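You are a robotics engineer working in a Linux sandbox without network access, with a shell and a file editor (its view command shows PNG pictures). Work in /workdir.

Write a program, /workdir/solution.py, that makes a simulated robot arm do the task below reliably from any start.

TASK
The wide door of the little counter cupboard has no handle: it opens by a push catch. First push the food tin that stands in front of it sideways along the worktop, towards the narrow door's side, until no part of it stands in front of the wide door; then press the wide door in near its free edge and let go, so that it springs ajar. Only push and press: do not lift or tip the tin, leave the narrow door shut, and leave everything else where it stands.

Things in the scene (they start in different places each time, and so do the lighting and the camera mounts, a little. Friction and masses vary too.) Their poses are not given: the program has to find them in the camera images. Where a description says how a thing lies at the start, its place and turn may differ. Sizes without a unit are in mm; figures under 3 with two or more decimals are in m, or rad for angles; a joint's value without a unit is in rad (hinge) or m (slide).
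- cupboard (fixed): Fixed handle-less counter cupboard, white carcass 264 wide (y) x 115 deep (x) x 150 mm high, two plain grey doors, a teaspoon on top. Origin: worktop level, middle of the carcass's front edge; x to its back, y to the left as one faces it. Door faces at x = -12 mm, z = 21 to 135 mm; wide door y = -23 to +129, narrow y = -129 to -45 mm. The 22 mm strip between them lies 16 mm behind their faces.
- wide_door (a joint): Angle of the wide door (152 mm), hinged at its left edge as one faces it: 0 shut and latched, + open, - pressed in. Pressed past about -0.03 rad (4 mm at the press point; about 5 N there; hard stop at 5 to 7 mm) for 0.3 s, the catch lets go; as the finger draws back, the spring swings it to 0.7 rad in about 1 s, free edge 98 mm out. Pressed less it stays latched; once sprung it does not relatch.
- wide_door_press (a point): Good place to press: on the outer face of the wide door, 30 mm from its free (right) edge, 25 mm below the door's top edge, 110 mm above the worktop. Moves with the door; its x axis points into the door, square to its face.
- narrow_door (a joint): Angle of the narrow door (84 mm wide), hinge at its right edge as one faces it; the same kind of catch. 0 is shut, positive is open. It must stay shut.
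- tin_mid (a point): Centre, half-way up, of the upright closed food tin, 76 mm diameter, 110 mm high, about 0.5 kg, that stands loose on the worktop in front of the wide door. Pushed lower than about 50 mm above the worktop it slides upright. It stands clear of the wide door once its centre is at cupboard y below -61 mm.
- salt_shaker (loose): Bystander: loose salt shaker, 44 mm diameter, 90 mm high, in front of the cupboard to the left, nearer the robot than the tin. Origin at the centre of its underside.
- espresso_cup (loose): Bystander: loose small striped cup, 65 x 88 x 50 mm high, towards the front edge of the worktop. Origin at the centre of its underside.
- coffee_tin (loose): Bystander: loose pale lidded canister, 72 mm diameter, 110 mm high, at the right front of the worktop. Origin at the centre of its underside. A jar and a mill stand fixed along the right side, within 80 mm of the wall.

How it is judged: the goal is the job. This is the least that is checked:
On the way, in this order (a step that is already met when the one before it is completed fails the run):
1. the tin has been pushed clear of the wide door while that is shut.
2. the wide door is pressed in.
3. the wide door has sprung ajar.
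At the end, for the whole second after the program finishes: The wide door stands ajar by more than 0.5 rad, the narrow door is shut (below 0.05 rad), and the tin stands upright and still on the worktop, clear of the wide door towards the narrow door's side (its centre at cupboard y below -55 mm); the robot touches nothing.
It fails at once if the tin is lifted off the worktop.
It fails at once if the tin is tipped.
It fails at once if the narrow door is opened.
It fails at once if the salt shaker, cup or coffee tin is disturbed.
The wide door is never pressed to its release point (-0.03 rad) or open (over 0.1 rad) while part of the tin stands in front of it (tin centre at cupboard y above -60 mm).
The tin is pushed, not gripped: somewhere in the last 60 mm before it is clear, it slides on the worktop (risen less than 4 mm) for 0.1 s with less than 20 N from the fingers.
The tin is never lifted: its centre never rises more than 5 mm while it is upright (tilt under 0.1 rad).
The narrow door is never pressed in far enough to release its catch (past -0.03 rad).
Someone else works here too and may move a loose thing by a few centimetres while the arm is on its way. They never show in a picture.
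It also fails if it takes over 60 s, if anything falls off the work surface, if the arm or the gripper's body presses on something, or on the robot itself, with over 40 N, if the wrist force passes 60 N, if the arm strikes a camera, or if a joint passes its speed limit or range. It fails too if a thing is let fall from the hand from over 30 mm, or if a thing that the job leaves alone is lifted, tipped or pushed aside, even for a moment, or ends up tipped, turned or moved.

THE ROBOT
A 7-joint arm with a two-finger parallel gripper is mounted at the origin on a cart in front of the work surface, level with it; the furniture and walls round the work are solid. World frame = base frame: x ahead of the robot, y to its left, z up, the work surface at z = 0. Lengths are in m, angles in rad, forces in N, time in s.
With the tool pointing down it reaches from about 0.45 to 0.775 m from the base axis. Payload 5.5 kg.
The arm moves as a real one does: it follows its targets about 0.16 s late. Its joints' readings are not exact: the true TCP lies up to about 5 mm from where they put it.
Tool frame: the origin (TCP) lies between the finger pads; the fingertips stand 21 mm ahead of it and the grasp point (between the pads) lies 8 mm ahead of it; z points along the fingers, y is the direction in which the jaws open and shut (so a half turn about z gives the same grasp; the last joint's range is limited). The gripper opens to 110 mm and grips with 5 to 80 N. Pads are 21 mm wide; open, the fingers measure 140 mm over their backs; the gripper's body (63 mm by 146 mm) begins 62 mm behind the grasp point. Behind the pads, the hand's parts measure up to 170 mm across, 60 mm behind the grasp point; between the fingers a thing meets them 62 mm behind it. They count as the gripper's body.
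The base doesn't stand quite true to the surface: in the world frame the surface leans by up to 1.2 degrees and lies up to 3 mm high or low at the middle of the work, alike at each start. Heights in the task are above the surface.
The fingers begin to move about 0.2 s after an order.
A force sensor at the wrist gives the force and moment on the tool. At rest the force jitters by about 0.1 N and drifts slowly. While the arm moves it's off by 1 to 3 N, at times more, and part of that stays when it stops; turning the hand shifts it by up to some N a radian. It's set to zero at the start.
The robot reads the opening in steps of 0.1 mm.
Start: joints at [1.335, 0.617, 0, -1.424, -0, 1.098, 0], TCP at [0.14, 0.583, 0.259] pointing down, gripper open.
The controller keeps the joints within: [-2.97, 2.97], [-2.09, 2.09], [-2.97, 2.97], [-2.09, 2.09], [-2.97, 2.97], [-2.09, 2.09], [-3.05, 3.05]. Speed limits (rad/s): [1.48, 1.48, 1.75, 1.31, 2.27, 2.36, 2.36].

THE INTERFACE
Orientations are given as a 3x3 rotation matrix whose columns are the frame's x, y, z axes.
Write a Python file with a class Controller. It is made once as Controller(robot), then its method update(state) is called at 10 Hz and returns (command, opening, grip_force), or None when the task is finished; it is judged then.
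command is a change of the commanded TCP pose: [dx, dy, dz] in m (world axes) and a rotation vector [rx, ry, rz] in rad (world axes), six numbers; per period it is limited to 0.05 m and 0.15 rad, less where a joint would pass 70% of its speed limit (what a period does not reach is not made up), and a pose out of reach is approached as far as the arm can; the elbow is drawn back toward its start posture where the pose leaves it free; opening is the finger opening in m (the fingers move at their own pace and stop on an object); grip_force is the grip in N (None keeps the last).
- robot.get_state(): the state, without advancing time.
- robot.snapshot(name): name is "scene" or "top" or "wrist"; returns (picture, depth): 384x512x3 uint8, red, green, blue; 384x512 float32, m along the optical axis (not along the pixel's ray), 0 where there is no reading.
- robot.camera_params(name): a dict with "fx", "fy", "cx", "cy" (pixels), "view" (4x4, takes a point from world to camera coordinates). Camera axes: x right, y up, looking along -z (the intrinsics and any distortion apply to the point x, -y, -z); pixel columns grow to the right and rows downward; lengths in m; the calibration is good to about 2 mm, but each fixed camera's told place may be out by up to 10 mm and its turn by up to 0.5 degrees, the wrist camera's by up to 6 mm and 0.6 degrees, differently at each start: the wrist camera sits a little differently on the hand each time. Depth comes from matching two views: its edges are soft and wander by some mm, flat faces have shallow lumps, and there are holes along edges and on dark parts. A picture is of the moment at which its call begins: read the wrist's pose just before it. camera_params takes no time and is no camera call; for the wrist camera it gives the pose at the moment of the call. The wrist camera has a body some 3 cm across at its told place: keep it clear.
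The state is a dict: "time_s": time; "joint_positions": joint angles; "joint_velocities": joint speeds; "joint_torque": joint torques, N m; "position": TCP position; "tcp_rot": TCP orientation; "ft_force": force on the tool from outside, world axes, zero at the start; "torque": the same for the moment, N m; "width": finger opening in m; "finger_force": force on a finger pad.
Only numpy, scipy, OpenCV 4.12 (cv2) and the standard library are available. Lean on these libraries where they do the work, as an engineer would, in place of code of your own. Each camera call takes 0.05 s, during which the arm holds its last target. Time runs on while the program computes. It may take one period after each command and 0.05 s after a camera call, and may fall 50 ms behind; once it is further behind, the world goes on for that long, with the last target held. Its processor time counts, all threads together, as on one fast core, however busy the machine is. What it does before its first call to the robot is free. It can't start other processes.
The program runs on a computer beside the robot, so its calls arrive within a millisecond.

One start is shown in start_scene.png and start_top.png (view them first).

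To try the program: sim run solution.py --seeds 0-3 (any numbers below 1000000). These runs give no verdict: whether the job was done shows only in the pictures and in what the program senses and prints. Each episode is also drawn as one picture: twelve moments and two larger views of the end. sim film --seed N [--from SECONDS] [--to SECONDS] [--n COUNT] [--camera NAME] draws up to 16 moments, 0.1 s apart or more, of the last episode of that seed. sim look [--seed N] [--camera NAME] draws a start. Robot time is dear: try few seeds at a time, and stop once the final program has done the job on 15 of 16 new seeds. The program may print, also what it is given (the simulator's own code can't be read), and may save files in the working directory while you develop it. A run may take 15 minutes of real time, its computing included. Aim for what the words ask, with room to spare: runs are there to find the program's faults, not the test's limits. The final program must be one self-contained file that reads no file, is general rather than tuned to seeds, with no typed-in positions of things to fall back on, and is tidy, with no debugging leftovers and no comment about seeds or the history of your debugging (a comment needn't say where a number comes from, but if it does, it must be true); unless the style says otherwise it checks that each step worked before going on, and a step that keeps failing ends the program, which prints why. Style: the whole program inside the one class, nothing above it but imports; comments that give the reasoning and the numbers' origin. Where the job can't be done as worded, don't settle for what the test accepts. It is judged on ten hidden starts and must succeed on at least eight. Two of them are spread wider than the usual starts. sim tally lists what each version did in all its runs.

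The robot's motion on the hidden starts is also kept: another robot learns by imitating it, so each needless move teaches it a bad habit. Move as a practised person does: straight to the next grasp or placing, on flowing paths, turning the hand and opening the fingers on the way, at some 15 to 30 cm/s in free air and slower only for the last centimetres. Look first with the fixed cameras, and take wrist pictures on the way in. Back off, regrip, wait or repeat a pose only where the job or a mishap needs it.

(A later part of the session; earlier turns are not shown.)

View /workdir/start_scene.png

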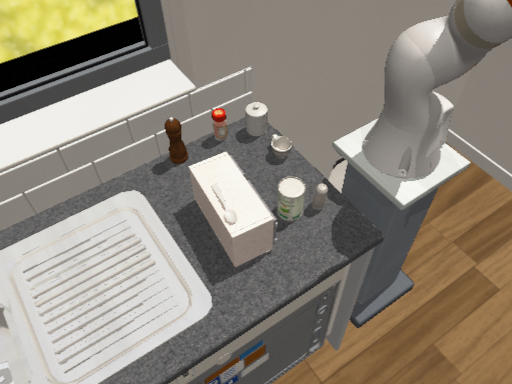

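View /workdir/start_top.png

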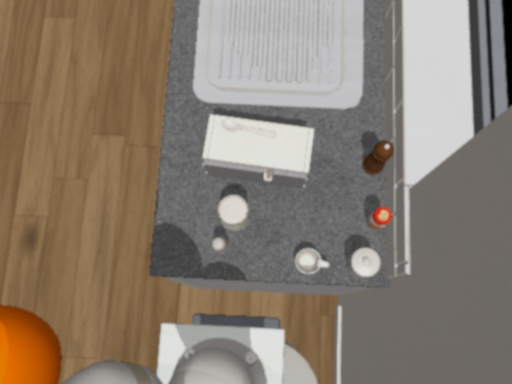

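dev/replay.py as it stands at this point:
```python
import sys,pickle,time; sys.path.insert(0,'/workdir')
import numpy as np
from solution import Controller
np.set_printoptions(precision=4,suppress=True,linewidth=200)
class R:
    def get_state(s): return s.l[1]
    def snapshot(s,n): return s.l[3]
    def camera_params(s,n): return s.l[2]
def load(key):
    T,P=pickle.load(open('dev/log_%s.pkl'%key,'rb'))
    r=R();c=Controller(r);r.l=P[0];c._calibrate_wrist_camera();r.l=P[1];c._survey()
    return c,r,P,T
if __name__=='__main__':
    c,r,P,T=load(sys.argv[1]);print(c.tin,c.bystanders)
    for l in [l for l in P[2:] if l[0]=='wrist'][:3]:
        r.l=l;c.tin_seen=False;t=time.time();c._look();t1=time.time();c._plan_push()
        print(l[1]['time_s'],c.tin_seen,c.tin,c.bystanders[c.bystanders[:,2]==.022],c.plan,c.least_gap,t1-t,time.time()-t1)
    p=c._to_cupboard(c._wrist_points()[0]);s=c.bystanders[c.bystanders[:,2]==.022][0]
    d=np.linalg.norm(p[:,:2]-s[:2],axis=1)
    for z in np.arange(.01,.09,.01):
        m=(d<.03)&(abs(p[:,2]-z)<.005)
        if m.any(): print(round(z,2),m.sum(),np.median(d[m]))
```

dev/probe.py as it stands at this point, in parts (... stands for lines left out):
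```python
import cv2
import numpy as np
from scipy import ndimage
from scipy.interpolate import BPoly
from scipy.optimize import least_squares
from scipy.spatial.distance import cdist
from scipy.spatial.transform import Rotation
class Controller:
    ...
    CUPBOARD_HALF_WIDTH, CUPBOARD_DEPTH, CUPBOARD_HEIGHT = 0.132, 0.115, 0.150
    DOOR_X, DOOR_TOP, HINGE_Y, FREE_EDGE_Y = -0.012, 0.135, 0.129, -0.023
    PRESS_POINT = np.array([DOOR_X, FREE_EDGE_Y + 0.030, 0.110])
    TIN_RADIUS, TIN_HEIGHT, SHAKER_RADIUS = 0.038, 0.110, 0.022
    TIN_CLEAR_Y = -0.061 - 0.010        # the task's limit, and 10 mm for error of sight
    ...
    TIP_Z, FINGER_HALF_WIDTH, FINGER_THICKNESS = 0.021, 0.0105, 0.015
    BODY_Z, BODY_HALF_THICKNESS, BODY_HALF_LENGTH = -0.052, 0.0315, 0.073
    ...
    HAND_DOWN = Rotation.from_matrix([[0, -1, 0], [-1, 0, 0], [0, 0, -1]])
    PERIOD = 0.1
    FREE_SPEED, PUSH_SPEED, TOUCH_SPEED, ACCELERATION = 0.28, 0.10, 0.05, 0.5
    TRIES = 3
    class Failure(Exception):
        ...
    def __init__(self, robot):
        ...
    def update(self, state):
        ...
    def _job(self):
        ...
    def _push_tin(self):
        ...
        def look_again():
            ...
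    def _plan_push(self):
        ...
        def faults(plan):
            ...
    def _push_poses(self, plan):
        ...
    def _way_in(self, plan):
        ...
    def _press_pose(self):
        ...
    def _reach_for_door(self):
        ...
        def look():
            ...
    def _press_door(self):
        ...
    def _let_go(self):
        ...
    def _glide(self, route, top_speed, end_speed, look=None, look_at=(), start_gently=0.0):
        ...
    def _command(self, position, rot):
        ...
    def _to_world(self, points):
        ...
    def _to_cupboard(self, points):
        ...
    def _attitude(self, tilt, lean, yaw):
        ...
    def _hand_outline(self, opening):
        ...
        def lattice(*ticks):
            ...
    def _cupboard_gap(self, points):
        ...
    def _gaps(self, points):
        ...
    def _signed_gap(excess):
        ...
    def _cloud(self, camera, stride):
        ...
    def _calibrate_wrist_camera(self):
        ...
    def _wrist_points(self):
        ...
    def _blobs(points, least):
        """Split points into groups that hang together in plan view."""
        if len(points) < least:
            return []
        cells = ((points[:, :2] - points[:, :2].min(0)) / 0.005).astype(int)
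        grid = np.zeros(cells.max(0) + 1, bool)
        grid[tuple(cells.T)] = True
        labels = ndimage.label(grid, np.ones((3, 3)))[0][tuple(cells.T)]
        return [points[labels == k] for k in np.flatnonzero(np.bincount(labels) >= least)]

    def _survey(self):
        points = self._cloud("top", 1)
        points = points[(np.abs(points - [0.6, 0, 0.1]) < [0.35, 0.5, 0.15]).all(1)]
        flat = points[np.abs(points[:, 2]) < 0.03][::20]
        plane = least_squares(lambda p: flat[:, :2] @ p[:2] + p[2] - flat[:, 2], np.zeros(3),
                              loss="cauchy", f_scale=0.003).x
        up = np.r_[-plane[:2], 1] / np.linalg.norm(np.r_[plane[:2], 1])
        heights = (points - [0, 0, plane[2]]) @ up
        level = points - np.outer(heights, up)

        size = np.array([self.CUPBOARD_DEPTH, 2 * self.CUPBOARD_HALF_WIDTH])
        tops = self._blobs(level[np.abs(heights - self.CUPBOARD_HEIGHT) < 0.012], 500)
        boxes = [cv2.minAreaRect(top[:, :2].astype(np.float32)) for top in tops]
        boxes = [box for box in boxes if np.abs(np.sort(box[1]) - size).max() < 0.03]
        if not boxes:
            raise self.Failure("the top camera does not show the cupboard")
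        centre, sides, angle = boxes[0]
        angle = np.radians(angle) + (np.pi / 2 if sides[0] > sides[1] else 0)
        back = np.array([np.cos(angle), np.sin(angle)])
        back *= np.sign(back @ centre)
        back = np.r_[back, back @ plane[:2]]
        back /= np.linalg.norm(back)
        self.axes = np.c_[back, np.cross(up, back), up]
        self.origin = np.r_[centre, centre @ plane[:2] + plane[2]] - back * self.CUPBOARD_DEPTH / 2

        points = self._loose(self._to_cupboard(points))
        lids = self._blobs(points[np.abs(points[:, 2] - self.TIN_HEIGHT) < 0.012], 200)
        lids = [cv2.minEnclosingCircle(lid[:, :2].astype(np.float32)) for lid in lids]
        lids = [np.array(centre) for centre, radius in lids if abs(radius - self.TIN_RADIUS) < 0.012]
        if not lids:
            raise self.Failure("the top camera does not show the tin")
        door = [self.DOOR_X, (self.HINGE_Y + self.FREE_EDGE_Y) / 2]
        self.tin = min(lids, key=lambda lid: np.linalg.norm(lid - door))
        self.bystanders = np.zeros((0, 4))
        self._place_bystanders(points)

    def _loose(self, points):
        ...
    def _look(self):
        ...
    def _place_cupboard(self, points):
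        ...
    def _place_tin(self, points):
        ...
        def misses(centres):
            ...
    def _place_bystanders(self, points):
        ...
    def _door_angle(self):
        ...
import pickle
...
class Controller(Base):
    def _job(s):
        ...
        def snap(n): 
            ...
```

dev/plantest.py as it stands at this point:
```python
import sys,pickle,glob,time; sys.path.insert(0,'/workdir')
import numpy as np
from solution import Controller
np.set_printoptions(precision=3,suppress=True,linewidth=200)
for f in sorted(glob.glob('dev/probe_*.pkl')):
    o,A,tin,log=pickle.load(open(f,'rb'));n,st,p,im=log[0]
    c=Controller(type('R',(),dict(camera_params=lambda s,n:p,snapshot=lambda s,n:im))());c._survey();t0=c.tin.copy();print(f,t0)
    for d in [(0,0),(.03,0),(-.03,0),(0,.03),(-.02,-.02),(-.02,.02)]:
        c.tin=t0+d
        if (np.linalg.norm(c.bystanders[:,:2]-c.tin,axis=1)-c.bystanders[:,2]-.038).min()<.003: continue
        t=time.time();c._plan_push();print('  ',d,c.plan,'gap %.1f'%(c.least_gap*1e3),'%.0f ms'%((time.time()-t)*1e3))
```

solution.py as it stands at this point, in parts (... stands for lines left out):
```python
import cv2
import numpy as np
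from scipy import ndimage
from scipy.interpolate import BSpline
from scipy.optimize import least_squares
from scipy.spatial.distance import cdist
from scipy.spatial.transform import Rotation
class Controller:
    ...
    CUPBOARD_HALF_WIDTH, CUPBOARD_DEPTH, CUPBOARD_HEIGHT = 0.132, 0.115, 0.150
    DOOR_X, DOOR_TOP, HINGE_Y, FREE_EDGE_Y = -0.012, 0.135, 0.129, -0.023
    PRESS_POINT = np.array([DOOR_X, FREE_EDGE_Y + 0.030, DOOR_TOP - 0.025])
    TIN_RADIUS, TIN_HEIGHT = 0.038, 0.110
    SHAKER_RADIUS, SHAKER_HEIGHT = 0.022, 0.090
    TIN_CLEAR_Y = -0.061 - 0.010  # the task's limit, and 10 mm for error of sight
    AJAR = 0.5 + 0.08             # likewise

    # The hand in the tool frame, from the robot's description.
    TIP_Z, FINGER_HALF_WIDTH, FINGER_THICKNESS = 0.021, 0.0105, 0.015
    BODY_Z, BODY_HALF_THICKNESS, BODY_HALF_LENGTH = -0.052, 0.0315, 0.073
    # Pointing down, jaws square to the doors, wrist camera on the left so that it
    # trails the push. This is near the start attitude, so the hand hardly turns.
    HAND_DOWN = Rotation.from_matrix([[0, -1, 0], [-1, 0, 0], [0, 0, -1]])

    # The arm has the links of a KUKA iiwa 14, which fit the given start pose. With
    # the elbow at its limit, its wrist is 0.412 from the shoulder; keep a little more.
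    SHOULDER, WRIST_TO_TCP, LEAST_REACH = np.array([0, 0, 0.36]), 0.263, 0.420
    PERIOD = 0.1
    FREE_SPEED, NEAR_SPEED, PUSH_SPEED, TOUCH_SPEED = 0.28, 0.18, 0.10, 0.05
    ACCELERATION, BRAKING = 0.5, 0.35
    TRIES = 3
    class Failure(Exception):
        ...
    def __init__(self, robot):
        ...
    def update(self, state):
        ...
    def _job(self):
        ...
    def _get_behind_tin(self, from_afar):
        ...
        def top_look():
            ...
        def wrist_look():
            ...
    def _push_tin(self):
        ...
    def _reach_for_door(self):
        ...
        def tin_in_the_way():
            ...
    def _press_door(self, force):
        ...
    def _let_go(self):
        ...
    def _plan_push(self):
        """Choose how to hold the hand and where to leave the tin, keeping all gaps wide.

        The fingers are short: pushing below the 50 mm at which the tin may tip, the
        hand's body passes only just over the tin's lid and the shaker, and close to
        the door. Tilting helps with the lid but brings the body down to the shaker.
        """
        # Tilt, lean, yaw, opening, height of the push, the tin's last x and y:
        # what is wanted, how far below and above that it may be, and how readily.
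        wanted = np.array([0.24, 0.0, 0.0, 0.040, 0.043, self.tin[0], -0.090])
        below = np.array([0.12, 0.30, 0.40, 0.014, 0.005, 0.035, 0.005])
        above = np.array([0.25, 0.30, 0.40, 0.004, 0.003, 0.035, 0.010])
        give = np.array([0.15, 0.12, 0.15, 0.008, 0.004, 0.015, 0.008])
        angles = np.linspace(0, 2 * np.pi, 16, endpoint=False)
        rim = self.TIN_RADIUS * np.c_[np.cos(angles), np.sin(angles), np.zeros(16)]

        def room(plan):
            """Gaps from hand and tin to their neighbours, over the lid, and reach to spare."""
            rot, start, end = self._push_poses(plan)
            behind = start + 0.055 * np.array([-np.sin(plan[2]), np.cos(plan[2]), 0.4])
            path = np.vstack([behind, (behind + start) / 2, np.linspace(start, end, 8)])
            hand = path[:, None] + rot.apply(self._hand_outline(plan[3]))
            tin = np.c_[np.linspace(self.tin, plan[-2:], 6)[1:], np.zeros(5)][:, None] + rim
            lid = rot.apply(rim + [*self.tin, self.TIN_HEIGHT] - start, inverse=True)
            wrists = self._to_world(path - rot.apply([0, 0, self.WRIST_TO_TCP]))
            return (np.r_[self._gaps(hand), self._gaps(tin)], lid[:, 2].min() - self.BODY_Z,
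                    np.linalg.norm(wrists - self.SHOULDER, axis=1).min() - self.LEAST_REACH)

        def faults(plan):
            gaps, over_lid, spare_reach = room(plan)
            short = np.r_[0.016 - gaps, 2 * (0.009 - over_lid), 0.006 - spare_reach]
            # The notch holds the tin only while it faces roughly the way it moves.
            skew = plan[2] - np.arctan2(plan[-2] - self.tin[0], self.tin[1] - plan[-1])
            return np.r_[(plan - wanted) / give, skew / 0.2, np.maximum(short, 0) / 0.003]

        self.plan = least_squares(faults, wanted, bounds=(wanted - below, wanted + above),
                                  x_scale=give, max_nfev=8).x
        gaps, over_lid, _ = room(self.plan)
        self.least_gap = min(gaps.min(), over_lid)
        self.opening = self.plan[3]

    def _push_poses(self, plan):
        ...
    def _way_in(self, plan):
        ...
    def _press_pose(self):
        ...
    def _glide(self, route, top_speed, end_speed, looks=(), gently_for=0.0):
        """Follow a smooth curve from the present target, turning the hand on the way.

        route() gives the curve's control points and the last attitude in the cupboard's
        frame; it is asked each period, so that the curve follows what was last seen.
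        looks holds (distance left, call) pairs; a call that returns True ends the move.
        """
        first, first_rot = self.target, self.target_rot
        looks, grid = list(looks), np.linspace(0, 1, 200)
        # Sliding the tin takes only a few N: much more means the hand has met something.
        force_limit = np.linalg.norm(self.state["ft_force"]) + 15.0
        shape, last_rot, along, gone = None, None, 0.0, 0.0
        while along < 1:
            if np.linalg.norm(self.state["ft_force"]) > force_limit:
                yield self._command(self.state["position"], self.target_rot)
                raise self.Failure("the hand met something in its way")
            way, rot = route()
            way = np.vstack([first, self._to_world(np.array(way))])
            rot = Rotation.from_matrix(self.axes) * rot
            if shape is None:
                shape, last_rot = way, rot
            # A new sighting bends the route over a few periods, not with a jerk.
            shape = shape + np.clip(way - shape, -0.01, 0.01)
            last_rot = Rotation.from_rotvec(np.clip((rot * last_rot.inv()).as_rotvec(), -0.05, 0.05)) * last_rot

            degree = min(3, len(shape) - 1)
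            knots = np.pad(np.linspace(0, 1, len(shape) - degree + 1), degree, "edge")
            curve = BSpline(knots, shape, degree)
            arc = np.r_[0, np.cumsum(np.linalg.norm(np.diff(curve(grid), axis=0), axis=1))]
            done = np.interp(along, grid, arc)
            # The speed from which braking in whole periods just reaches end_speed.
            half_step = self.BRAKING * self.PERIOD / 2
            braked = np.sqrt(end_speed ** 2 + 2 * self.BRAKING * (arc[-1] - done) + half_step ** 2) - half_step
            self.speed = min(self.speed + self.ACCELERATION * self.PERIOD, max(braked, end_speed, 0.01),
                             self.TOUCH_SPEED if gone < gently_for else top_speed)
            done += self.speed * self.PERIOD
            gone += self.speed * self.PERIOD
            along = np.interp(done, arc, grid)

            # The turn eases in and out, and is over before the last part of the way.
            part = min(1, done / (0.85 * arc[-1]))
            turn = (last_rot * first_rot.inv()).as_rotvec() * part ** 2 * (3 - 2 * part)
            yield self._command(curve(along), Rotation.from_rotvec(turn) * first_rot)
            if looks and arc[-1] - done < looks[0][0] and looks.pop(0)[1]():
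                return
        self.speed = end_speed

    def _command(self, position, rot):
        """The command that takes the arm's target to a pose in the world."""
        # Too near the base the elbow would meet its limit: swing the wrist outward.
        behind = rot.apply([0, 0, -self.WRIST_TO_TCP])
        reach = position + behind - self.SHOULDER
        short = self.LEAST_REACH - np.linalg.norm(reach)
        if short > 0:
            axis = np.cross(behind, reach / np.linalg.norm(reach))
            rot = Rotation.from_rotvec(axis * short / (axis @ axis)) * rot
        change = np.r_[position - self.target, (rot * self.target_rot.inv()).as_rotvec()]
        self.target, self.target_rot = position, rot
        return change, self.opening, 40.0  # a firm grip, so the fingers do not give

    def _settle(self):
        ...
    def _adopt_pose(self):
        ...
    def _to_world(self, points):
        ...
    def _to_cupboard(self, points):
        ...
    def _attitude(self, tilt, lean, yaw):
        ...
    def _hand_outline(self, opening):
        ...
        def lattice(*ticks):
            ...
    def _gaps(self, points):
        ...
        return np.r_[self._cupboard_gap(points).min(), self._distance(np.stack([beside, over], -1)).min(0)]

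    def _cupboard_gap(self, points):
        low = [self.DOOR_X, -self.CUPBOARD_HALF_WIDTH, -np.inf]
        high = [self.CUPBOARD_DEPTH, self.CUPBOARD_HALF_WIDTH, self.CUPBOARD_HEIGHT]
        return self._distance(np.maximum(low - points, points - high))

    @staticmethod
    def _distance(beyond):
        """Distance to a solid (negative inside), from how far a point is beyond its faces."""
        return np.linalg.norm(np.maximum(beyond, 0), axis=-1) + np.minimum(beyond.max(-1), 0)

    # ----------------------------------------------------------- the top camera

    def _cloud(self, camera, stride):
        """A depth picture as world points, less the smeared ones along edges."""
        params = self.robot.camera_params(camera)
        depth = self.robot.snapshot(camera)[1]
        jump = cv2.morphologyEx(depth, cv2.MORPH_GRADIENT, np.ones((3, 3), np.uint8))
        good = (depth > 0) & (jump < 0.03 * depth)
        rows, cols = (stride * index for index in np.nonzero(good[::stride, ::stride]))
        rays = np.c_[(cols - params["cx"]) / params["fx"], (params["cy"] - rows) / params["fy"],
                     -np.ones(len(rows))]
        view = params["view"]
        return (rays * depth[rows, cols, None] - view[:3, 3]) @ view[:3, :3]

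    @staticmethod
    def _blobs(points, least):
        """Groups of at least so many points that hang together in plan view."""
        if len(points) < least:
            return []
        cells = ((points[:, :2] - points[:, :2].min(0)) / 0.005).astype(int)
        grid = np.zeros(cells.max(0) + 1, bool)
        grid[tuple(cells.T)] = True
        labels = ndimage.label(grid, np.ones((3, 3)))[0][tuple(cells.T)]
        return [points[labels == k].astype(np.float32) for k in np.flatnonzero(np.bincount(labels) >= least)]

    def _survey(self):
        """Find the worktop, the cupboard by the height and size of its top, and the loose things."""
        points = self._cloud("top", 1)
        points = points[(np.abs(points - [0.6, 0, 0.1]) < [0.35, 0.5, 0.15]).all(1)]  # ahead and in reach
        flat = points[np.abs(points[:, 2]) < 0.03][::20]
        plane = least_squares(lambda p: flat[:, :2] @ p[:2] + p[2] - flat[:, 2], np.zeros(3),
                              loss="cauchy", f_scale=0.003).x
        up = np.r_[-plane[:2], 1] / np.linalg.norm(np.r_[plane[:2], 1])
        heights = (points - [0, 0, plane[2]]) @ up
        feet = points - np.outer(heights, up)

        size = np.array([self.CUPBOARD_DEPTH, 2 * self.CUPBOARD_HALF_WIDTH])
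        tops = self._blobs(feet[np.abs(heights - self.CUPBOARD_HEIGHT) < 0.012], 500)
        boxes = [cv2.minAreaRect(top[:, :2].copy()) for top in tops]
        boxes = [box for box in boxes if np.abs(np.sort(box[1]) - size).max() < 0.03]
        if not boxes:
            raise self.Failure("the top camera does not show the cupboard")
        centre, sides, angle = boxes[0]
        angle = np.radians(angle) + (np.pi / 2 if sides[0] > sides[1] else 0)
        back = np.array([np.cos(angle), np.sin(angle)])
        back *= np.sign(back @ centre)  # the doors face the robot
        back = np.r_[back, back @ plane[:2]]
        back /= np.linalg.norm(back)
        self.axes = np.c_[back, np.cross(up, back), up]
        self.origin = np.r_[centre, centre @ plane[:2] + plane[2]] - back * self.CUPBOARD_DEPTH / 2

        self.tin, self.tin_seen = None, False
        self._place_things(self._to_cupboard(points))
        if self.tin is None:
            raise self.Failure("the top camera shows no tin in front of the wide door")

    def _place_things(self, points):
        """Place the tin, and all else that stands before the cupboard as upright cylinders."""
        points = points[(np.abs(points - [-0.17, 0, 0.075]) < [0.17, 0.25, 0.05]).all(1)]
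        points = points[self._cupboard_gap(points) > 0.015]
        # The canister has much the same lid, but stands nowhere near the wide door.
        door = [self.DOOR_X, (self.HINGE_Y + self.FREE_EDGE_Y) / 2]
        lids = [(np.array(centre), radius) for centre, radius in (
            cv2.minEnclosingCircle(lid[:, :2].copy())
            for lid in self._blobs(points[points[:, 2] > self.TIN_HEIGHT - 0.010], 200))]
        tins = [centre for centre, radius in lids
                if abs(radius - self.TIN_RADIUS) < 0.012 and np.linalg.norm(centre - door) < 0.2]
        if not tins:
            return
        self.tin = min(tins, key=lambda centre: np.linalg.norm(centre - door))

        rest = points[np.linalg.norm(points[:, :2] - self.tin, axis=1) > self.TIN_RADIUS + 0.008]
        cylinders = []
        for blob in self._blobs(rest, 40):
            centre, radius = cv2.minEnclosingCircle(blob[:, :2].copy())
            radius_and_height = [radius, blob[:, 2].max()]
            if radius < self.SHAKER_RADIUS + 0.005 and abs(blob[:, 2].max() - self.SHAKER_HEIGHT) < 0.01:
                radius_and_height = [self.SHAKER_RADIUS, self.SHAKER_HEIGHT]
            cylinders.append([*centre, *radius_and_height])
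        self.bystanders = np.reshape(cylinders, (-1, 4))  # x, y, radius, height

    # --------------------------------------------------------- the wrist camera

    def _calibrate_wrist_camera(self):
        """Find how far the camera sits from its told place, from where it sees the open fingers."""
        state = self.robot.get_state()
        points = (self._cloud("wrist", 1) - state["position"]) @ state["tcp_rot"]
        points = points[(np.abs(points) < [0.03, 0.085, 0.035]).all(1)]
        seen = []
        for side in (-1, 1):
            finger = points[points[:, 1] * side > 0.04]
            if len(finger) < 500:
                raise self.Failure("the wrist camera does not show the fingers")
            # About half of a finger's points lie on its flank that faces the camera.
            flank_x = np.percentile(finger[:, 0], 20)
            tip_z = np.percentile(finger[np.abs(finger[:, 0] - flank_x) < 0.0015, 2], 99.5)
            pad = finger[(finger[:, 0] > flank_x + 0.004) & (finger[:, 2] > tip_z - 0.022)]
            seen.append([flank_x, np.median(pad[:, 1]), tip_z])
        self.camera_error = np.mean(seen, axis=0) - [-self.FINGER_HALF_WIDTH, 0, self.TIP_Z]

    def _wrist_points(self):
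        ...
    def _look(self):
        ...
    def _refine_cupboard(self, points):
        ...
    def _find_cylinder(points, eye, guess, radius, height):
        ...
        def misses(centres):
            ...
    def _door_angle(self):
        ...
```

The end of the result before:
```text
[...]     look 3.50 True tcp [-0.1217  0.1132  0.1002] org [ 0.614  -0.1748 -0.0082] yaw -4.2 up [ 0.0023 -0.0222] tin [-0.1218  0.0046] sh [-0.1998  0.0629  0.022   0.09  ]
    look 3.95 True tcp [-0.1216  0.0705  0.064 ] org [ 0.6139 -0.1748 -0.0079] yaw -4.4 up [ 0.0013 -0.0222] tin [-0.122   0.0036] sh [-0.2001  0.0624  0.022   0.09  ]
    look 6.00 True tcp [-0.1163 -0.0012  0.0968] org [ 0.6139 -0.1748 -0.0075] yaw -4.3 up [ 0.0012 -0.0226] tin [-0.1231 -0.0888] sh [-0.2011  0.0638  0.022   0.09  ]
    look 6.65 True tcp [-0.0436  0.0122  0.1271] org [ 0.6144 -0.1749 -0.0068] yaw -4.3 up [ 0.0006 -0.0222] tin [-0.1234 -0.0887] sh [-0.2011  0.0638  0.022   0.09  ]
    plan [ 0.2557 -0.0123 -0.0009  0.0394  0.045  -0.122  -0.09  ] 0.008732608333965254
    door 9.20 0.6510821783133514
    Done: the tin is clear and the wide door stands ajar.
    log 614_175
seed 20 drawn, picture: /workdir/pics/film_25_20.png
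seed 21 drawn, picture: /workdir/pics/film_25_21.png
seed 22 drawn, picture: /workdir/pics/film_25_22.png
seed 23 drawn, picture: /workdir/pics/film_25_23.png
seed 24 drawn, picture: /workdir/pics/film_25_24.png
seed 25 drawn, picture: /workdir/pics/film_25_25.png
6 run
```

```bash
cd /workdir; cat > dev/cal.py <<'E'
import sys,glob; sys.path.insert(0,'dev')
from replay import *
L=[pickle.load(open(f,'rb'))[1][0] for f in glob.glob('dev/log_*.pkl')]
for f in glob.glob('dev/g_*.pkl'):
    d=pickle.load(open(f,'rb'));L.append(('wrist',d['state'],d['wrist'][1],d['wrist'][0]))
O=[]
for l in L:
    r=R();r.l=l;c=Controller(r);st=l[1]
    A=(c._cloud('wrist',1)-st['position'])@st['tcp_rot'];p=A[(np.abs(A) < [0.03, 0.085, 0.035]).all(1)];o=[]
    for side in(-1,1):
        f=p[p[:,1]*side>.04];fx=np.percentile(f[:,0],20);tz=np.percentile(f[abs(f[:,0]-fx)<.0015,2],99.5)
        inner=f[f[:,0]>fx+.004];py=np.median(inner[inner[:,2]>tz-.02,1])
        st_=inner[abs((inner[:,1]-py)*side-.0015)<.0006]
        o.append([fx,np.median(f[abs(f[:,0]-fx)<.0015,0]),py,tz,np.median(st_[:,2]),len(st_)/1e3,abs(py)])
    b=A[(abs(A[:,1])<.03)&(A[:,2]<-.04)&(A[:,2]>-.09)];bx=np.median(b[:,0])
    O.append(np.r_[np.mean(o,0),(o[0][4]-o[1][4]),bx,np.percentile(b[abs(b[:,0]-bx)<.002,2],99)]*1e3)
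O=np.array(O);np.set_printoptions(precision=1)
print('flank20 flankmed pady tip step n halfw dstep bodyx bodyedge');print(O);print(O.mean(0),O.min(0),O.max(0),sep='\n')
print('tip-step',(O[:,3]-O[:,4]).mean(),(O[:,3]-O[:,4]).std(),'edge-step',(O[:,9]-O[:,4]).mean(),(O[:,9]-O[:,4]).std())
E
python3 dev/cal.py
```

```text
flank20 flankmed pady tip step n halfw dstep bodyx bodyedge
[[ -7.8  -7.8   3.5  16.3  -6.8 131.5  54.8   1.5 -21.2 -58. ]
 [ -8.2  -8.1  -0.9  18.7  -4.   83.   54.9  -0.1 -21.5 -55.5]
 [ -9.2  -9.1  -0.7  12.6 -10.5  91.   55.   -0.4 -23.1 -61.6]
 [ -5.7  -5.5  -1.7  19.5  -3.6  97.5  55.   -0.7 -19.3 -55. ]
 [ -7.2  -7.1  -2.1  15.2  -7.6 106.   55.1   1.4 -20.8 -58.7]
 [-12.1 -12.1  -0.1  16.1  -7.  108.5  55.   -0.5 -25.7 -58.6]
 [-10.3 -10.2  -3.2  14.2  -8.4  81.   54.9  -0.5 -23.5 -59.8]
 [-10.6 -10.6  -0.3  15.4  -7.8 128.5  55.2   0.7 -24.6 -59.4]
 [-12.3 -12.3   0.3  13.6  -9.5 141.   55.    1.1 -26.  -60.7]
 [ -7.9  -7.8  -1.5  16.5  -6.7 112.5  54.9   0.9 -21.3 -58.1]
 [-14.8 -14.7   4.4  18.7  -3.9 104.5  54.9   0.8 -28.3 -55.5]
 [ -8.   -7.9   3.9  16.2  -6.7 114.5  55.    0.5 -21.7 -57.9]
 [ -7.1  -7.1  -2.   15.4  -7.8 150.   55.    1.7 -20.8 -58.7]
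 [-10.8 -10.7  -0.3  14.7  -8.4 137.5  55.1   1.1 -24.5 -59.5]
 [ -6.1  -6.   -0.9  18.   -4.9  74.   55.   -0.6 -19.5 -56.3]
 [-11.4 -11.2  -0.1  21.9  -0.8 124.   55.2   0.7 -25.1 -52.7]
 [-14.5 -14.4  -1.5  19.6  -2.8  81.   55.    0.3 -28.  -54.8]]
[ -9.7  -9.6  -0.2  16.6  -6.3 109.8  55.    0.4 -23.2 -57.7]
[-14.8 -14.7  -3.2  12.6 -10.5  74.   54.8  -0.7 -28.3 -61.6]
[ -5.7  -5.5   4.4  21.9  -0.8 150.   55.2   1.7 -19.3 -52.7]
tip-step 22.944667292716407 0.23734082159293093 edge-step -51.39862319909058 0.2617203912996286
```

```bash
cd /workdir; python3 - <<'E'
s=open('solution.py').read()
def rep(a,b):
    global s
    assert s.count(a)==1,a
    s=s.replace(a,b)
rep('''            # About half of a finger's points lie on its flank that faces the camera.
            flank_x = np.percentile(finger[:, 0], 20)
            tip_z = np.percentile(finger[np.abs(finger[:, 0] - flank_x) < 0.0015, 2], 99.5)
            pad = finger[(finger[:, 0] > flank_x + 0.004) & (finger[:, 2] > tip_z - 0.022)]
            seen.append([flank_x, np.median(pad[:, 1]), tip_z])
        self.camera_error = np.mean(seen, axis=0) - [-self.FINGER_HALF_WIDTH, 0, self.TIP_Z]
''','''            # Outlines are soft in depth, so use three flat faces: the finger's flank, which
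            # holds most of its points, the pad's face, and the pad's 3 mm high rear step.
            flank_x = np.percentile(finger[:, 0], 20)
            inner = finger[finger[:, 0] > flank_x + 0.004]
            pad_y = np.median(inner[inner[:, 2] > np.percentile(inner[:, 2], 95) - 0.015, 1])
            step = inner[np.abs(inner[:, 1] - pad_y - side * 0.0015) < 0.0006]
            if len(step) < 10:
                raise self.Failure("the wrist camera does not show the finger pads")
            seen.append([flank_x, pad_y, np.median(step[:, 2])])
        self.camera_error = np.mean(seen, axis=0) - [-self.FINGER_HALF_WIDTH, 0, self.PAD_REAR_Z]
''')
rep('''    BODY_Z, BODY''','''    PAD_REAR_Z = 2 * 0.008 - TIP_Z  # the pads are centred on the grasp point
    BODY_Z, BODY''')
open('solution.py','w').write(s)
E
cat > dev/cal2.py <<'E'
import sys,glob; sys.path.insert(0,'dev')
from replay import *
for f in glob.glob('dev/log_*.pkl'):
    r=R();r.l=pickle.load(open(f,'rb'))[1][0];c=Controller(r);c._calibrate_wrist_camera();print(c.camera_error*1e3)
E
python3 dev/cal2.py
cat > dev/fake.py <<'E'

Logged = Controller
class Controller(Logged):
    n = 0; weak = WEAK; short = SHORT
    def _place_things(s, p):
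        super()._place_things(p); s.true = s.tin.copy(); s.tin = s.tin + OFFSET
    def _look(s):
        s.n += 1
        if s.n <= BLIND: s.tin = s.true
        super()._look()
        if s.n <= BLIND: s.true = s.tin.copy(); s.tin = s.tin + OFFSET
    def _push_tin(s):
        if s.short: s.short = False; s.plan[-1] = -0.045; yield from super()._push_tin(); s.tin[1] = -0.09; return
        yield from super()._push_tin()
    def _press_door(s, force):
        if s.weak: s.weak = False; s.speed = 0; return
        yield from super()._press_door(force)
E
fake(){ (cat solution.py dev/tail.py; echo "OFFSET=np.array($2);BLIND=$3;WEAK=$4;SHORT=$5"; cat dev/fake.py) > dev/faked.py; echo "== $*"; sim run dev/faked.py --seeds $1 | cut -c1-190; }
fake 30 "[0.025,-0.02]" 0 1 0; fake 31 "[0.025,0.015]" 2 0 0; fake 32 "[0.0,-0.03]" 1 0 1
```

```text
[ 2.6707  3.5019 -1.793 ]
[ 2.2502 -0.919   1.0078]
[ 1.3157 -0.6744 -5.4621]
[ 4.8113 -1.6876  1.4136]
[ 3.3068 -2.0897 -2.576 ]
[-1.6487 -0.1226 -1.9673]
[ 0.2369 -3.2956 -4.3879]
[-0.1483 -0.3417 -2.8184]
[-1.8329  0.2912 -4.5287]
[ 2.6049 -1.5163 -1.7084]
[-4.3272  4.4575  1.0344]
== 30 [0.025,-0.02] 0 1 0
seed 30: ran (5.2 s)
  peaks (forces smoothed over 0.04 s; joint_speed as a share of its limit): {'wrist_N': 2.69, 'joint_speed': 0.4}
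  printed:
    survey org [ 0.5289 -0.1822 -0.0071] yaw 2.6 tin [-0.0789  0.0254] sh [-0.1954  0.0696  0.022   0.09  ] cam [ 0.0036 -0.0003  0.0016]
    look 3.05 True tcp [-0.0999  0.1692  0.1614] org [ 0.5419 -0.176  -0.0059] yaw 3.5 up [ 0.0021 -0.023 ] tin [-0.1088  0.0457] sh [-0.1949  0.0685  0.022   0.09  ]
    look 3.40 True tcp [-0.1063  0.1472  0.0974] org [ 0.5422 -0.1763 -0.0061] yaw 3.4 up [ 0.0023 -0.0248] tin [-0.1083  0.0455] sh [-0.1941  0.0684  0.022   0.09  ]
    look 3.85 True tcp [-0.1073  0.1115  0.063 ] org [ 0.5424 -0.1763 -0.0058] yaw 3.4 up [ 0.0015 -0.0242] tin [-0.1089  0.0454] sh [-0.1951  0.0683  0.022   0.09  ]
    Stopped: there is no room to push the tin past its neighbours.
    log 542_176
seed 30 drawn, picture: /workdir/pics/film_26_30.png
1 run
== 31 [0.025,0.015] 2 0 0
seed 31: ran (12.1 s)
  peaks (forces smoothed over 0.04 s; joint_speed as a share of its limit): {'wrist_N': 20.19, 'joint_speed': 0.35}
  printed:
    survey org [ 0.6446 -0.1257  0.0033] yaw -1.2 tin [-0.0797  0.0138] sh [-0.1915  0.0636  0.022   0.09  ] cam [-0.0032 -0.0043 -0.0013]
    look 3.05 True tcp [-0.1102  0.1569  0.1785] org [ 0.6401 -0.1269 -0.0014] yaw -0.9 up [-0.0141 -0.0175] tin [-0.111  -0.0039] sh [-0.192   0.0641  0.022   0.09  ]
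    look 3.40 True tcp [-0.1022  0.1198  0.1063] org [ 0.6397 -0.1275 -0.0016] yaw -0.7 up [-0.0144 -0.0173] tin [-0.1119 -0.0032] sh [-0.192   0.0647  0.022   0.09  ]
    look 3.85 True tcp [-0.0968  0.077   0.0664] org [ 0.639  -0.1275 -0.0017] yaw -0.9 up [-0.0152 -0.0178] tin [-0.1118 -0.0033] sh [-0.1919  0.0643  0.022   0.09  ]
    look 5.60 True tcp [-0.1112  0.0566  0.0626] org [ 0.6388 -0.1275 -0.0015] yaw -0.9 up [-0.0154 -0.0159] tin [-0.1096 -0.0041] sh [-0.1917  0.0639  0.022   0.09  ]
    look 7.45 True tcp [-0.1083 -0.0107  0.084 ] org [ 0.6391 -0.1275 -0.0016] yaw -1.0 up [-0.0148 -0.0167] tin [-0.1099 -0.0883] sh [-0.1926  0.064   0.022   0.09  ]
    look 8.20 True tcp [-0.0406  0.0122  0.1282] org [ 0.6399 -0.1275 -0.002 ] yaw -1.0 up [-0.0152 -0.0165] tin [-0.1104 -0.088 ] sh [-0.1926  0.064   0.022   0.09  ]
    plan [ 0.2557 -0.0123 -0.0009  0.0394  0.045  -0.1096 -0.09  ] 0.008732609333412036
    door 10.75 0.6631841879515821
    Done: the tin is clear and the wide door stands ajar.
    log 640_127
seed 31 drawn, picture: /workdir/pics/film_27_31.png
1 run
== 32 [0.0,-0.03] 1 0 1
seed 32: ran (13.7 s)
  peaks (forces smoothed over 0.04 s; joint_speed as a share of its limit): {'wrist_N': 17.83, 'joint_speed': 0.29}
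  printed:
    survey org [0.5691 0.0151 0.0082] yaw -5.5 tin [-0.108   0.0236] sh [-0.1867  0.0672  0.022   0.09  ] cam [-0.0004  0.0005 -0.0031]
    look 2.55 True tcp [-0.1128  0.1785  0.1711] org [ 0.5702 -0.0008 -0.0021] yaw -6.5 up [-0.0033 -0.0174] tin [-0.11    0.0512] sh [-0.1883  0.0654  0.022   0.09  ]
    look 2.90 True tcp [-0.1101  0.1305  0.0959] org [ 0.5706 -0.001  -0.0014] yaw -6.5 up [-0.0037 -0.0144] tin [-0.1102  0.0511] sh [-0.1904  0.0646  0.022   0.09  ]
    look 3.25 True tcp [-0.109   0.1083  0.0655] org [ 0.571  -0.0011 -0.0014] yaw -6.4 up [-0.0033 -0.0147] tin [-0.1105  0.0514] sh [-0.1905  0.0651  0.022   0.09  ]
    look 5.20 True tcp [-0.1083  0.023   0.09  ] org [ 0.5715 -0.0011 -0.0016] yaw -6.5 up [-0.0037 -0.0173] tin [-0.1116 -0.0431] sh [-0.1915  0.0655  0.022   0.09  ]
    look 5.75 True tcp [-0.1022  0.0191  0.1141] org [ 0.5717 -0.0011 -0.0016] yaw -6.5 up [-0.0039 -0.0186] tin [-0.1119 -0.0429] sh [-0.1916  0.0658  0.022   0.09  ]
    look 7.70 True tcp [-0.1116  0.0169  0.0627] org [ 0.5717 -0.0011 -0.0017] yaw -6.5 up [-0.0032 -0.017 ] tin [-0.1116 -0.0432] sh [-0.1915  0.0659  0.022   0.09  ]
    look 9.15 True tcp [-0.11   -0.0107  0.0839] org [ 0.5718 -0.0011 -0.0016] yaw -6.5 up [-0.0038 -0.0175] tin [-0.1126 -0.0881] sh [-0.1915  0.0659  0.022   0.09  ]
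    look 9.90 True tcp [-0.0401  0.0125  0.1277] org [ 0.5718 -0.0011 -0.0015] yaw -6.4 up [-0.0046 -0.0182] tin [-0.1132 -0.0872] sh [-0.1915  0.0659  0.022   0.09  ]
    plan [ 0.2557 -0.0123 -0.0011  0.0394  0.045  -0.1116 -0.09  ] 0.008732617293936408
    door 12.35 0.6636924056570079
    Done: the tin is clear and the wide door stands ajar.
    log 572_1
seed 32 drawn, picture: /workdir/pics/film_28_32.png
1 run
```

```bash
cd /workdir; OMP_NUM_THREADS=1 python3 dev/replay.py 542_176 | head -12; python3 - <<'E'
import sys; sys.path.insert(0,'dev')
from replay import *
import cv2
c,r,P,T=load('542_176')
im=cv2.resize(P[1][3][0][70:310,180:420,::-1],None,fx=3,fy=3,interpolation=cv2.INTER_CUBIC)
p=c._to_cupboard(c._cloud('top',1));p=p[(p[:,2]>.015)&(p[:,2]<.17)]
h=np.zeros((720,720,3),np.uint8);f=lambda x,y:(int(240-y*1500),int(120-x*1500))
col=cv2.applyColorMap((p[:,2]/.17*255).astype(np.uint8)[:,None],cv2.COLORMAP_TURBO)[:,0]
for q,k in zip(p,col): cv2.circle(h,f(*q[:2]),1,k.tolist(),-1)
for b in c.bystanders: cv2.circle(h,f(*b[:2]),int(b[2]*1500),(255,255,255))
cv2.circle(h,f(-.105,-.085),57,(0,255,0))
cv2.imwrite('dev/a.png',np.hstack([im,h]))
E
```

View /workdir/dev/a.png

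```text
[-0.1039  0.0454] [[-0.1448 -0.2413  0.1447  0.1249]
 [-0.2078 -0.0245  0.04    0.0508]
 [-0.1863 -0.1754  0.0358  0.1096]
 [-0.1954  0.0696  0.022   0.09  ]]
3.05 True [-0.109   0.0457] [[-0.1949  0.0684  0.022   0.09  ]] [ 0.2527 -0.0067 -0.0014  0.0388  0.0449 -0.094  -0.08  ] -0.013381095273374721 0.018126487731933594 0.03235054016113281
3.4 True [-0.1085  0.0455] [[-0.1938  0.0683  0.022   0.09  ]] [ 0.2524 -0.0074  0.0055  0.0387  0.0449 -0.0938 -0.08  ] -0.013301887623102332 0.017020702362060547 0.03232407569885254
3.85 True [-0.1089  0.0454] [[-0.1951  0.0683  0.022   0.09  ]] [ 0.2524 -0.0069  0.0021  0.0388  0.0449 -0.0939 -0.08  ] -0.013341281149586603 0.01790785789489746 0.029598712921142578
0.01 74 0.020493082066043805
0.02 94 0.022045983949289027
0.03 131 0.022794811969054137
0.04 166 0.02176475798399137
0.05 169 0.02054670361308055
```

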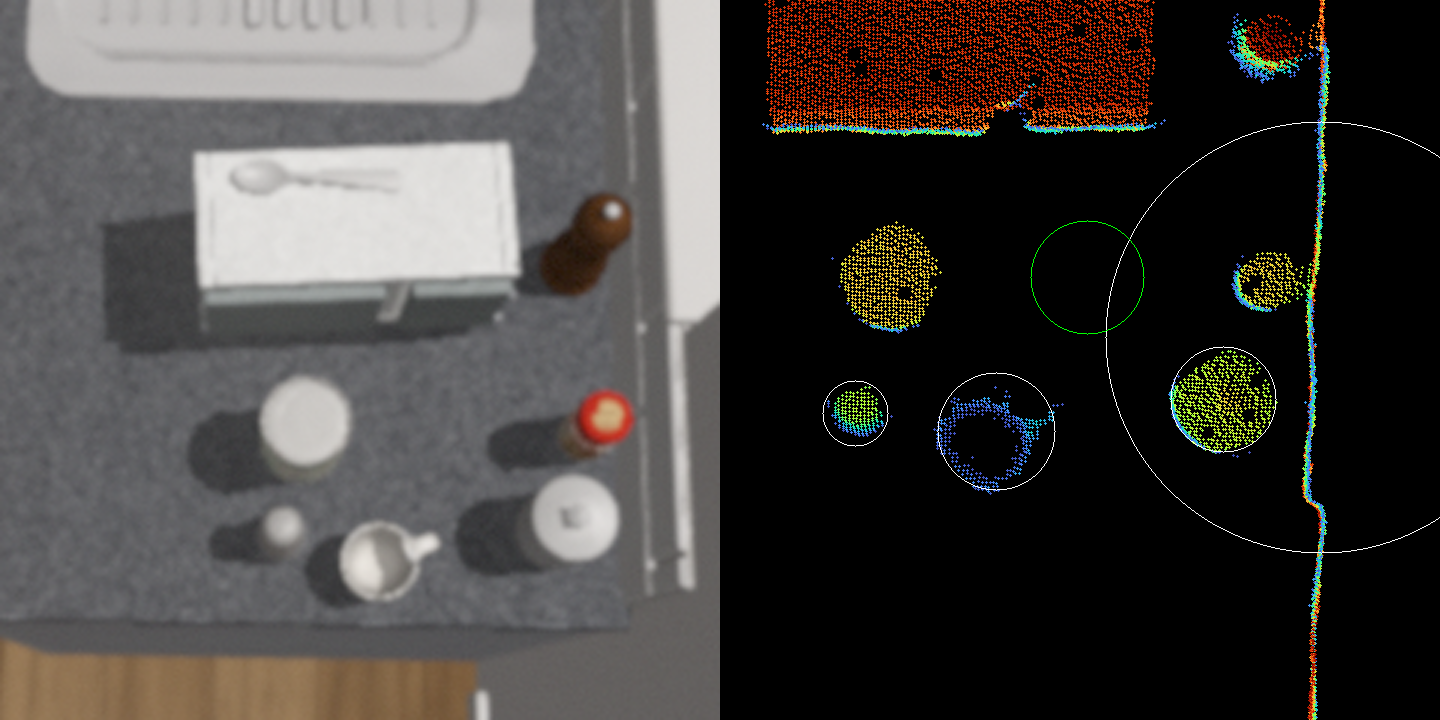

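```bash
cd /workdir; python3 - <<'E'
s=open('solution.py').read()
def rep(a,b):
    global s
    assert s.count(a)==1,a
    s=s.replace(a,b)
a=s.index("    def _place_things");b=s.index("    # --------------------------------------------------------- the wrist camera")
s=s[:a]+'''    def _place_things(self, points):
        """Place the tin, and cover all else near its lane with upright cylinders."""
        points = points[((points > [-0.28, -0.19, 0.025]) & (points < [0, 0.25, 0.125])).all(1)]
        points = points[self._cupboard_gap(points) > 0.015]
        # The canister has much the same lid, but stands nowhere near the wide door.
        door = np.array([self.DOOR_X, (self.HINGE_Y + self.FREE_EDGE_Y) / 2])
        lids = map(self._circle, self._blobs(points[points[:, 2] > self.TIN_HEIGHT - 0.010], 200))
        tins = [centre for centre, radius in lids
                if abs(radius - self.TIN_RADIUS) < 0.012 and np.linalg.norm(centre - door) < 0.2]
        if not tins:
            return
        self.tin = min(tins, key=lambda centre: np.linalg.norm(centre - door))

        blobs = self._blobs(points[np.linalg.norm(points[:, :2] - self.tin, axis=1) > self.TIN_RADIUS + 0.008], 40)
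        cylinders = []
        while blobs:
            blob = blobs.pop()
            (centre, radius), height = self._circle(blob), blob[:, 2].max()
            if radius > 0.03:
                # One circle round a cup with its handle, or round the wall, would block free room.
                lengthwise = blob[:, np.ptp(blob[:, :2], axis=0).argmax()]
                near_half = lengthwise < (lengthwise.min() + lengthwise.max()) / 2
                blobs += [blob[near_half], blob[~near_half]]
            elif abs(radius - self.SHAKER_RADIUS) < 0.008 and abs(height - self.SHAKER_HEIGHT) < 0.01:
                cylinders.append([*centre, self.SHAKER_RADIUS, self.SHAKER_HEIGHT])
            else:
                cylinders.append([*centre, radius, height])
        self.bystanders = np.reshape(cylinders, (-1, 4))  # x, y, radius, height

'''+s[b:]
rep('''[points[labels == k].astype(np.float32) for k in np.flatnonzero(np.bincount(labels) >= least)]
''','''[points[labels == k] for k in np.flatnonzero(np.bincount(labels) >= least)]

    @staticmethod
    def _circle(points):
        centre, radius = cv2.minEnclosingCircle(points[:, :2].astype(np.float32))
        return np.array(centre), radius
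''')
rep("cv2.minAreaRect(top[:, :2].copy())","cv2.minAreaRect(top[:, :2].astype(np.float32))")
rep('''            behind = start + 0.055 * np.array([-np.sin(plan[2]), np.cos(plan[2]), 0.4])
            path = np.vstack([behind, (behind + start) / 2, np.linspace(start, end, 8)])
''','''            swoop = self._curve(np.array(self._way_in(plan)[0]))([0.5, 0.65, 0.8])
            path = np.vstack([swoop, np.linspace(start, end, 8)])
''')
rep('''            degree = min(3, len(shape) - 1)
            knots = np.pad(np.linspace(0, 1, len(shape) - degree + 1), degree, "edge")
            curve = BSpline(knots, shape, degree)
''','''            curve = self._curve(shape)
''')
rep('''    def _command(self''','''    @staticmethod
    def _curve(points):
        """A spline over 0..1 from the first point to the last, rounding off those between."""
        degree = min(3, len(points) - 1)
        return BSpline(np.pad(np.linspace(0, 1, len(points) - degree + 1), degree, "edge"), points, degree)

    def _command(self''')
open('solution.py','w').write(s)
E
cat > dev/all.py <<'E'
import sys,glob; sys.path.insert(0,'dev')
from replay import *
L=[pickle.load(open(f,'rb'))[1][1] for f in glob.glob('dev/log_*.pkl')]+[pickle.load(open(f,'rb'))[3][0] for f in glob.glob('dev/probe_*.pkl')]
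for f in glob.glob('dev/g_*.pkl'):
    d=pickle.load(open(f,'rb'));L.append(('top',d['state'],d['top'][1],d['top'][0]))
for l in L:
    r=R();r.l=l;c=Controller(r);c._survey();t=time.time();c._plan_push()
    print(c.origin[:2],len(c.bystanders),(c.bystanders[:,2]==.022).sum(),c.plan,'%.1f %.0fms'%(c.least_gap*1e3,(time.time()-t)*1e3))
print(c._curve(np.array(c._way_in(c.plan)[0]))([.5,.65,.8])-c._push_poses(c.plan)[1])
E
OMP_NUM_THREADS=1 python3 dev/all.py
cat > dev/fake2.py <<'E'

Logged = Controller
class Controller(Logged):
    def _gaps(s, p):
        g = super()._gaps(p); p = p.reshape(-1, 3)
        if MODE == 0: g[0] = s._cupboard_gap(p + [0.03, 0, 0]).min()
        else: g = np.r_[g, super()._gaps(p - [0.022, 0, 0])[1:]]
        return g
E
fake(){ (cat solution.py dev/tail.py; echo "OFFSET=np.array($2);BLIND=$3;WEAK=$4;SHORT=$5"; cat dev/fake.py) > dev/faked.py; echo "== $*"; sim run dev/faked.py --seeds $1 | cut -c1-190; }
fake 30 "[0.025,-0.02]" 0 1 0
```

```text
[ 0.6024 -0.1788] 5 1 [ 0.2557 -0.0123 -0.0009  0.0394  0.045  -0.1174 -0.09  ] 8.7 52ms
[ 0.5632 -0.0659] 5 1 [ 0.2557 -0.0123 -0.0009  0.0394  0.045  -0.1092 -0.09  ] 8.7 49ms
[0.5691 0.0151] 1 1 [ 0.2557 -0.0123 -0.0009  0.0394  0.045  -0.108  -0.09  ] 8.7 37ms
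[ 0.5376 -0.1528] 5 1 [ 0.2186  0.0248  0.0494  0.0395  0.0453 -0.0972 -0.0901] 8.7 42ms
[ 0.5601 -0.1225] 2 1 [ 0.2699 -0.0244 -0.0269  0.0381  0.0447 -0.1123 -0.09  ] 8.7 32ms
[ 0.6446 -0.1257] 3 1 [ 0.2557 -0.0123 -0.0009  0.0394  0.045  -0.1047 -0.09  ] 8.7 38ms
[ 0.5658 -0.1254] 5 1 [ 0.1984  0.0476  0.0697  0.0394  0.0457 -0.0943 -0.082 ] 8.8 48ms
[ 0.6138 -0.1145] 4 1 [ 0.2557 -0.0123 -0.0009  0.0394  0.045  -0.1073 -0.09  ] 8.7 46ms
[0.6065 0.0346] 1 1 [ 0.2557 -0.0123 -0.0009  0.0394  0.045  -0.1157 -0.09  ] 8.7 38ms
[ 0.572  -0.1551] 5 1 [ 0.2557 -0.0123 -0.0009  0.0394  0.045  -0.1105 -0.09  ] 8.7 49ms
[ 0.5971 -0.05  ] 1 1 [ 0.2557 -0.0123 -0.0009  0.0394  0.045  -0.1095 -0.09  ] 8.7 39ms
[ 0.5861 -0.0651] 3 1 [ 0.2557 -0.0123 -0.0009  0.0394  0.045  -0.106  -0.09  ] 8.7 45ms
[0.5646 0.007 ] 1 1 [ 0.2557 -0.0123 -0.0009  0.0394  0.045  -0.1071 -0.09  ] 8.7 38ms
[ 0.5289 -0.1822] 8 1 [ 0.2824 -0.0359 -0.0107  0.0391  0.0445 -0.1052 -0.09  ] 8.6 39ms
[ 0.6298 -0.1029] 3 1 [ 0.2557 -0.0123 -0.0009  0.0394  0.045  -0.1081 -0.09  ] 8.7 46ms
[ 0.5471 -0.1097] 5 1 [ 0.2557 -0.0123 -0.0009  0.0394  0.045  -0.106  -0.09  ] 8.7 49ms
[0.6075 0.0361] 1 1 [ 0.2557 -0.0123 -0.0009  0.0394  0.045  -0.1165 -0.09  ] 8.7 39ms
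[ 0.5685 -0.0052] 1 1 [ 0.2557 -0.0123 -0.0009  0.0394  0.045  -0.1102 -0.09  ] 8.7 39ms
[ 0.5583 -0.1232] 2 1 [ 0.2668 -0.0234 -0.0107  0.0388  0.0447 -0.1117 -0.0901] 8.6 34ms
[ 0.5864 -0.0642] 3 1 [ 0.2557 -0.0123 -0.0009  0.0394  0.045  -0.1071 -0.09  ] 8.7 46ms
[ 0.5584 -0.1637] 6 2 [ 0.2557 -0.0123 -0.0009  0.0394  0.045  -0.1128 -0.09  ] 8.7 51ms
[ 0.5955 -0.0491] 1 1 [ 0.2557 -0.0123 -0.0009  0.0394  0.045  -0.108  -0.09  ] 8.7 36ms
[ 0.595  -0.0525] 3 1 [ 0.2557 -0.0123 -0.0009  0.0394  0.045  -0.1117 -0.09  ] 8.7 40ms
[ 0.5693 -0.1248] 5 1 [ 0.219   0.0244  0.0487  0.0395  0.0453 -0.0972 -0.0832] 8.7 45ms
[ 0.5653 -0.0804] 5 1 [ 0.2557 -0.0123 -0.0009  0.0394  0.045  -0.1151 -0.09  ] 8.7 49ms
[ 0.5813 -0.0767] 3 1 [ 0.2557 -0.0123 -0.0009  0.0394  0.045  -0.1042 -0.09  ] 8.7 42ms
[ 0.5806 -0.0094] 1 1 [ 0.2557 -0.0123 -0.0009  0.0394  0.045  -0.1043 -0.09  ] 8.7 34ms
[ 0.5909 -0.1045] 3 1 [ 0.2557 -0.0123 -0.0009  0.0394  0.045  -0.1181 -0.09  ] 8.7 41ms
[[0.0001 0.0734 0.0675]
 [0.     0.0541 0.0353]
 [0.     0.0363 0.0122]]
== 30 [0.025,-0.02] 0 1 0
seed 30: ran (13.95 s)
  peaks (forces smoothed over 0.04 s; joint_speed as a share of its limit): {'wrist_N': 29.61, 'joint_speed': 0.4}
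  printed:
    survey org [ 0.5289 -0.1822 -0.0071] yaw 2.6 tin [-0.0789  0.0254] sh [-0.1954  0.0696  0.022   0.09  ] cam [ 0.0036 -0.0003  0.0016]
    look 3.05 True tcp [-0.0935  0.1685  0.1612] org [ 0.5418 -0.1758 -0.0061] yaw 3.4 up [ 0.0022 -0.0241] tin [-0.1087  0.0456] sh [-0.1942  0.0677  0.022   0.09  ]
    look 3.40 True tcp [-0.1045  0.1466  0.098 ] org [ 0.5421 -0.1763 -0.006 ] yaw 3.3 up [ 0.002  -0.0243] tin [-0.1086  0.0452] sh [-0.1948  0.0681  0.022   0.09  ]
    look 3.85 True tcp [-0.1086  0.1105  0.0638] org [ 0.542  -0.1763 -0.0058] yaw 3.1 up [ 0.0015 -0.0241] tin [-0.1086  0.0446] sh [-0.1948  0.0671  0.022   0.09  ]
    look 6.20 True tcp [-0.1071 -0.0103  0.0831] org [ 0.542  -0.1764 -0.0049] yaw 3.3 up [ 0.0014 -0.0251] tin [-0.1093 -0.0878] sh [-0.1958  0.0691  0.022   0.09  ]
    look 6.95 True tcp [-0.0395  0.0121  0.1273] org [ 0.5421 -0.1764 -0.0045] yaw 3.3 up [ 0.0014 -0.0242] tin [-0.1094 -0.0875] sh [-0.1958  0.0691  0.022   0.09  ]
    door 8.00 -0.007654647310335718
    door 8.15 -0.0077996746515070926
    door 8.30 -0.009113514901791265
    door 8.45 -0.009645331011955003
    door 8.60 -0.010541118398862556
    door 8.75 -0.00965241483951172
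    door 8.90 -0.011592297848770368
    door 9.05 -0.00909990818401709
    door 9.20 -0.00855857127845995
    door 9.35 -0.00882867420064078
    look 9.50 True tcp [-0.0894  0.0124  0.1826] org [ 0.5418 -0.1764 -0.0046] yaw 3.4 up [ 0.0015 -0.0243] tin [-0.1093 -0.087 ] sh [-0.1955  0.0687  0.022   0.09  ]
    look 10.25 True tcp [-0.0432  0.0123  0.1296] org [ 0.5419 -0.1764 -0.0046] yaw 3.4 up [ 0.0019 -0.0246] tin [-0.1098 -0.0873] sh [-0.1955  0.0687  0.022   0.09  ]
    plan [ 0.2557 -0.0123 -0.0009  0.0394  0.045  -0.1086 -0.09  ] 0.008732604364148126
    door 12.60 0.668943172120193
    Done: the tin is clear and the wide door stands ajar.
    log 542_176
seed 30 drawn, picture: /workdir/pics/film_29_30.png
1 run
```

```bash
cd /workdir; sed -i 's/x_scale=give, max_nfev=8).x/x_scale=give, ftol=1e-3, max_nfev=8).x/' solution.py
f2(){ (cat solution.py dev/tail.py; echo "MODE=$2"; cat dev/fake2.py) > dev/faked.py; echo "== $*"; sim run dev/faked.py --seeds $1 | cut -c1-190; }
f2 16 0; f2 14 1
```

```text
== 16 0
seed 16: ran (10.15 s)
  peaks (forces smoothed over 0.04 s; joint_speed as a share of its limit): {'wrist_N': 20.38, 'joint_speed': 0.37}
  printed:
    survey org [ 0.5464 -0.1083 -0.0005] yaw -5.7 tin [-0.1054 -0.0044] sh [-0.1956  0.0682  0.022   0.09  ] cam [ 0.003   0.0009 -0.0039]
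    look 2.85 True tcp [-0.1284  0.1354  0.1713] org [ 0.5575 -0.1008 -0.002 ] yaw -5.1 up [-0.0082 -0.0147] tin [-0.111  -0.0058] sh [-0.1989  0.0714  0.022   0.09  ]
    look 3.20 True tcp [-0.1235  0.1023  0.1037] org [ 0.5573 -0.1007 -0.0021] yaw -5.0 up [-0.0089 -0.0144] tin [-0.1112 -0.0056] sh [-0.1989  0.0721  0.022   0.09  ]
    look 3.65 True tcp [-0.1194  0.0605  0.065 ] org [ 0.5571 -0.1007 -0.0023] yaw -5.1 up [-0.0088 -0.0148] tin [-0.1124 -0.0059] sh [-0.1995  0.0722  0.022   0.09  ]
    look 5.50 True tcp [-0.1191 -0.012   0.0845] org [ 0.5571 -0.1007 -0.0024] yaw -5.1 up [-0.0088 -0.0148] tin [-0.1155 -0.0893] sh [-0.1997  0.074   0.022   0.09  ]
    look 6.25 True tcp [-0.043   0.011   0.1282] org [ 0.5574 -0.1007 -0.0025] yaw -5.2 up [-0.0092 -0.0145] tin [-0.1155 -0.0893] sh [-0.1997  0.074   0.022   0.09  ]
    plan [ 0.199   0.0584  0.1031  0.0383  0.0447 -0.115  -0.09  ] 0.005047404484488895
    door 8.80 0.653478222842393
    Done: the tin is clear and the wide door stands ajar.
    log 557_101
seed 16 drawn, picture: /workdir/pics/film_30_16.png
1 run
== 14 1
seed 14: ran (10.35 s)
  peaks (forces smoothed over 0.04 s; joint_speed as a share of its limit): {'wrist_N': 19.49, 'joint_speed': 0.35}
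  printed:
    survey org [ 0.5861 -0.0651 -0.0009] yaw 13.0 tin [-0.1059  0.0293] sh [-0.1959  0.0702  0.022   0.09  ] cam [ 0.0026 -0.0015 -0.0017]
    look 2.75 True tcp [-0.1058  0.1834  0.1688] org [ 0.5928 -0.0725 -0.0027] yaw 12.5 up [-0.0017 -0.0182] tin [-0.1102  0.0262] sh [-0.1939  0.0724  0.022   0.09  ]
    look 3.10 True tcp [-0.1016  0.1383  0.1002] org [ 0.593  -0.0727 -0.0028] yaw 12.5 up [-0.0008 -0.0179] tin [-0.1107  0.026 ] sh [-0.197   0.0664  0.022   0.09  ]
    look 3.55 True tcp [-0.1043  0.0935  0.0639] org [ 0.5931 -0.0727 -0.0027] yaw 12.4 up [-0.0013 -0.0187] tin [-0.1111  0.0259] sh [-0.1974  0.0659  0.022   0.09  ]
    look 5.70 True tcp [-0.1081 -0.0095  0.0838] org [ 0.5932 -0.0727 -0.0024] yaw 12.4 up [-0.0016 -0.0188] tin [-0.115 -0.088] sh [-0.1982  0.0683  0.022   0.09  ]
    look 6.45 True tcp [-0.0399  0.0121  0.1275] org [ 0.5933 -0.0727 -0.0021] yaw 12.6 up [-0.0013 -0.0186] tin [-0.116  -0.0874] sh [-0.1982  0.0683  0.022   0.09  ]
    plan [ 0.2453 -0.0078 -0.0972  0.0333  0.0447 -0.1144 -0.09  ] 0.008787870651018527
    door 9.00 0.6662342577721037
    Done: the tin is clear and the wide door stands ajar.
    log 593_73
seed 14 drawn, picture: /workdir/pics/film_31_14.png
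1 run
```

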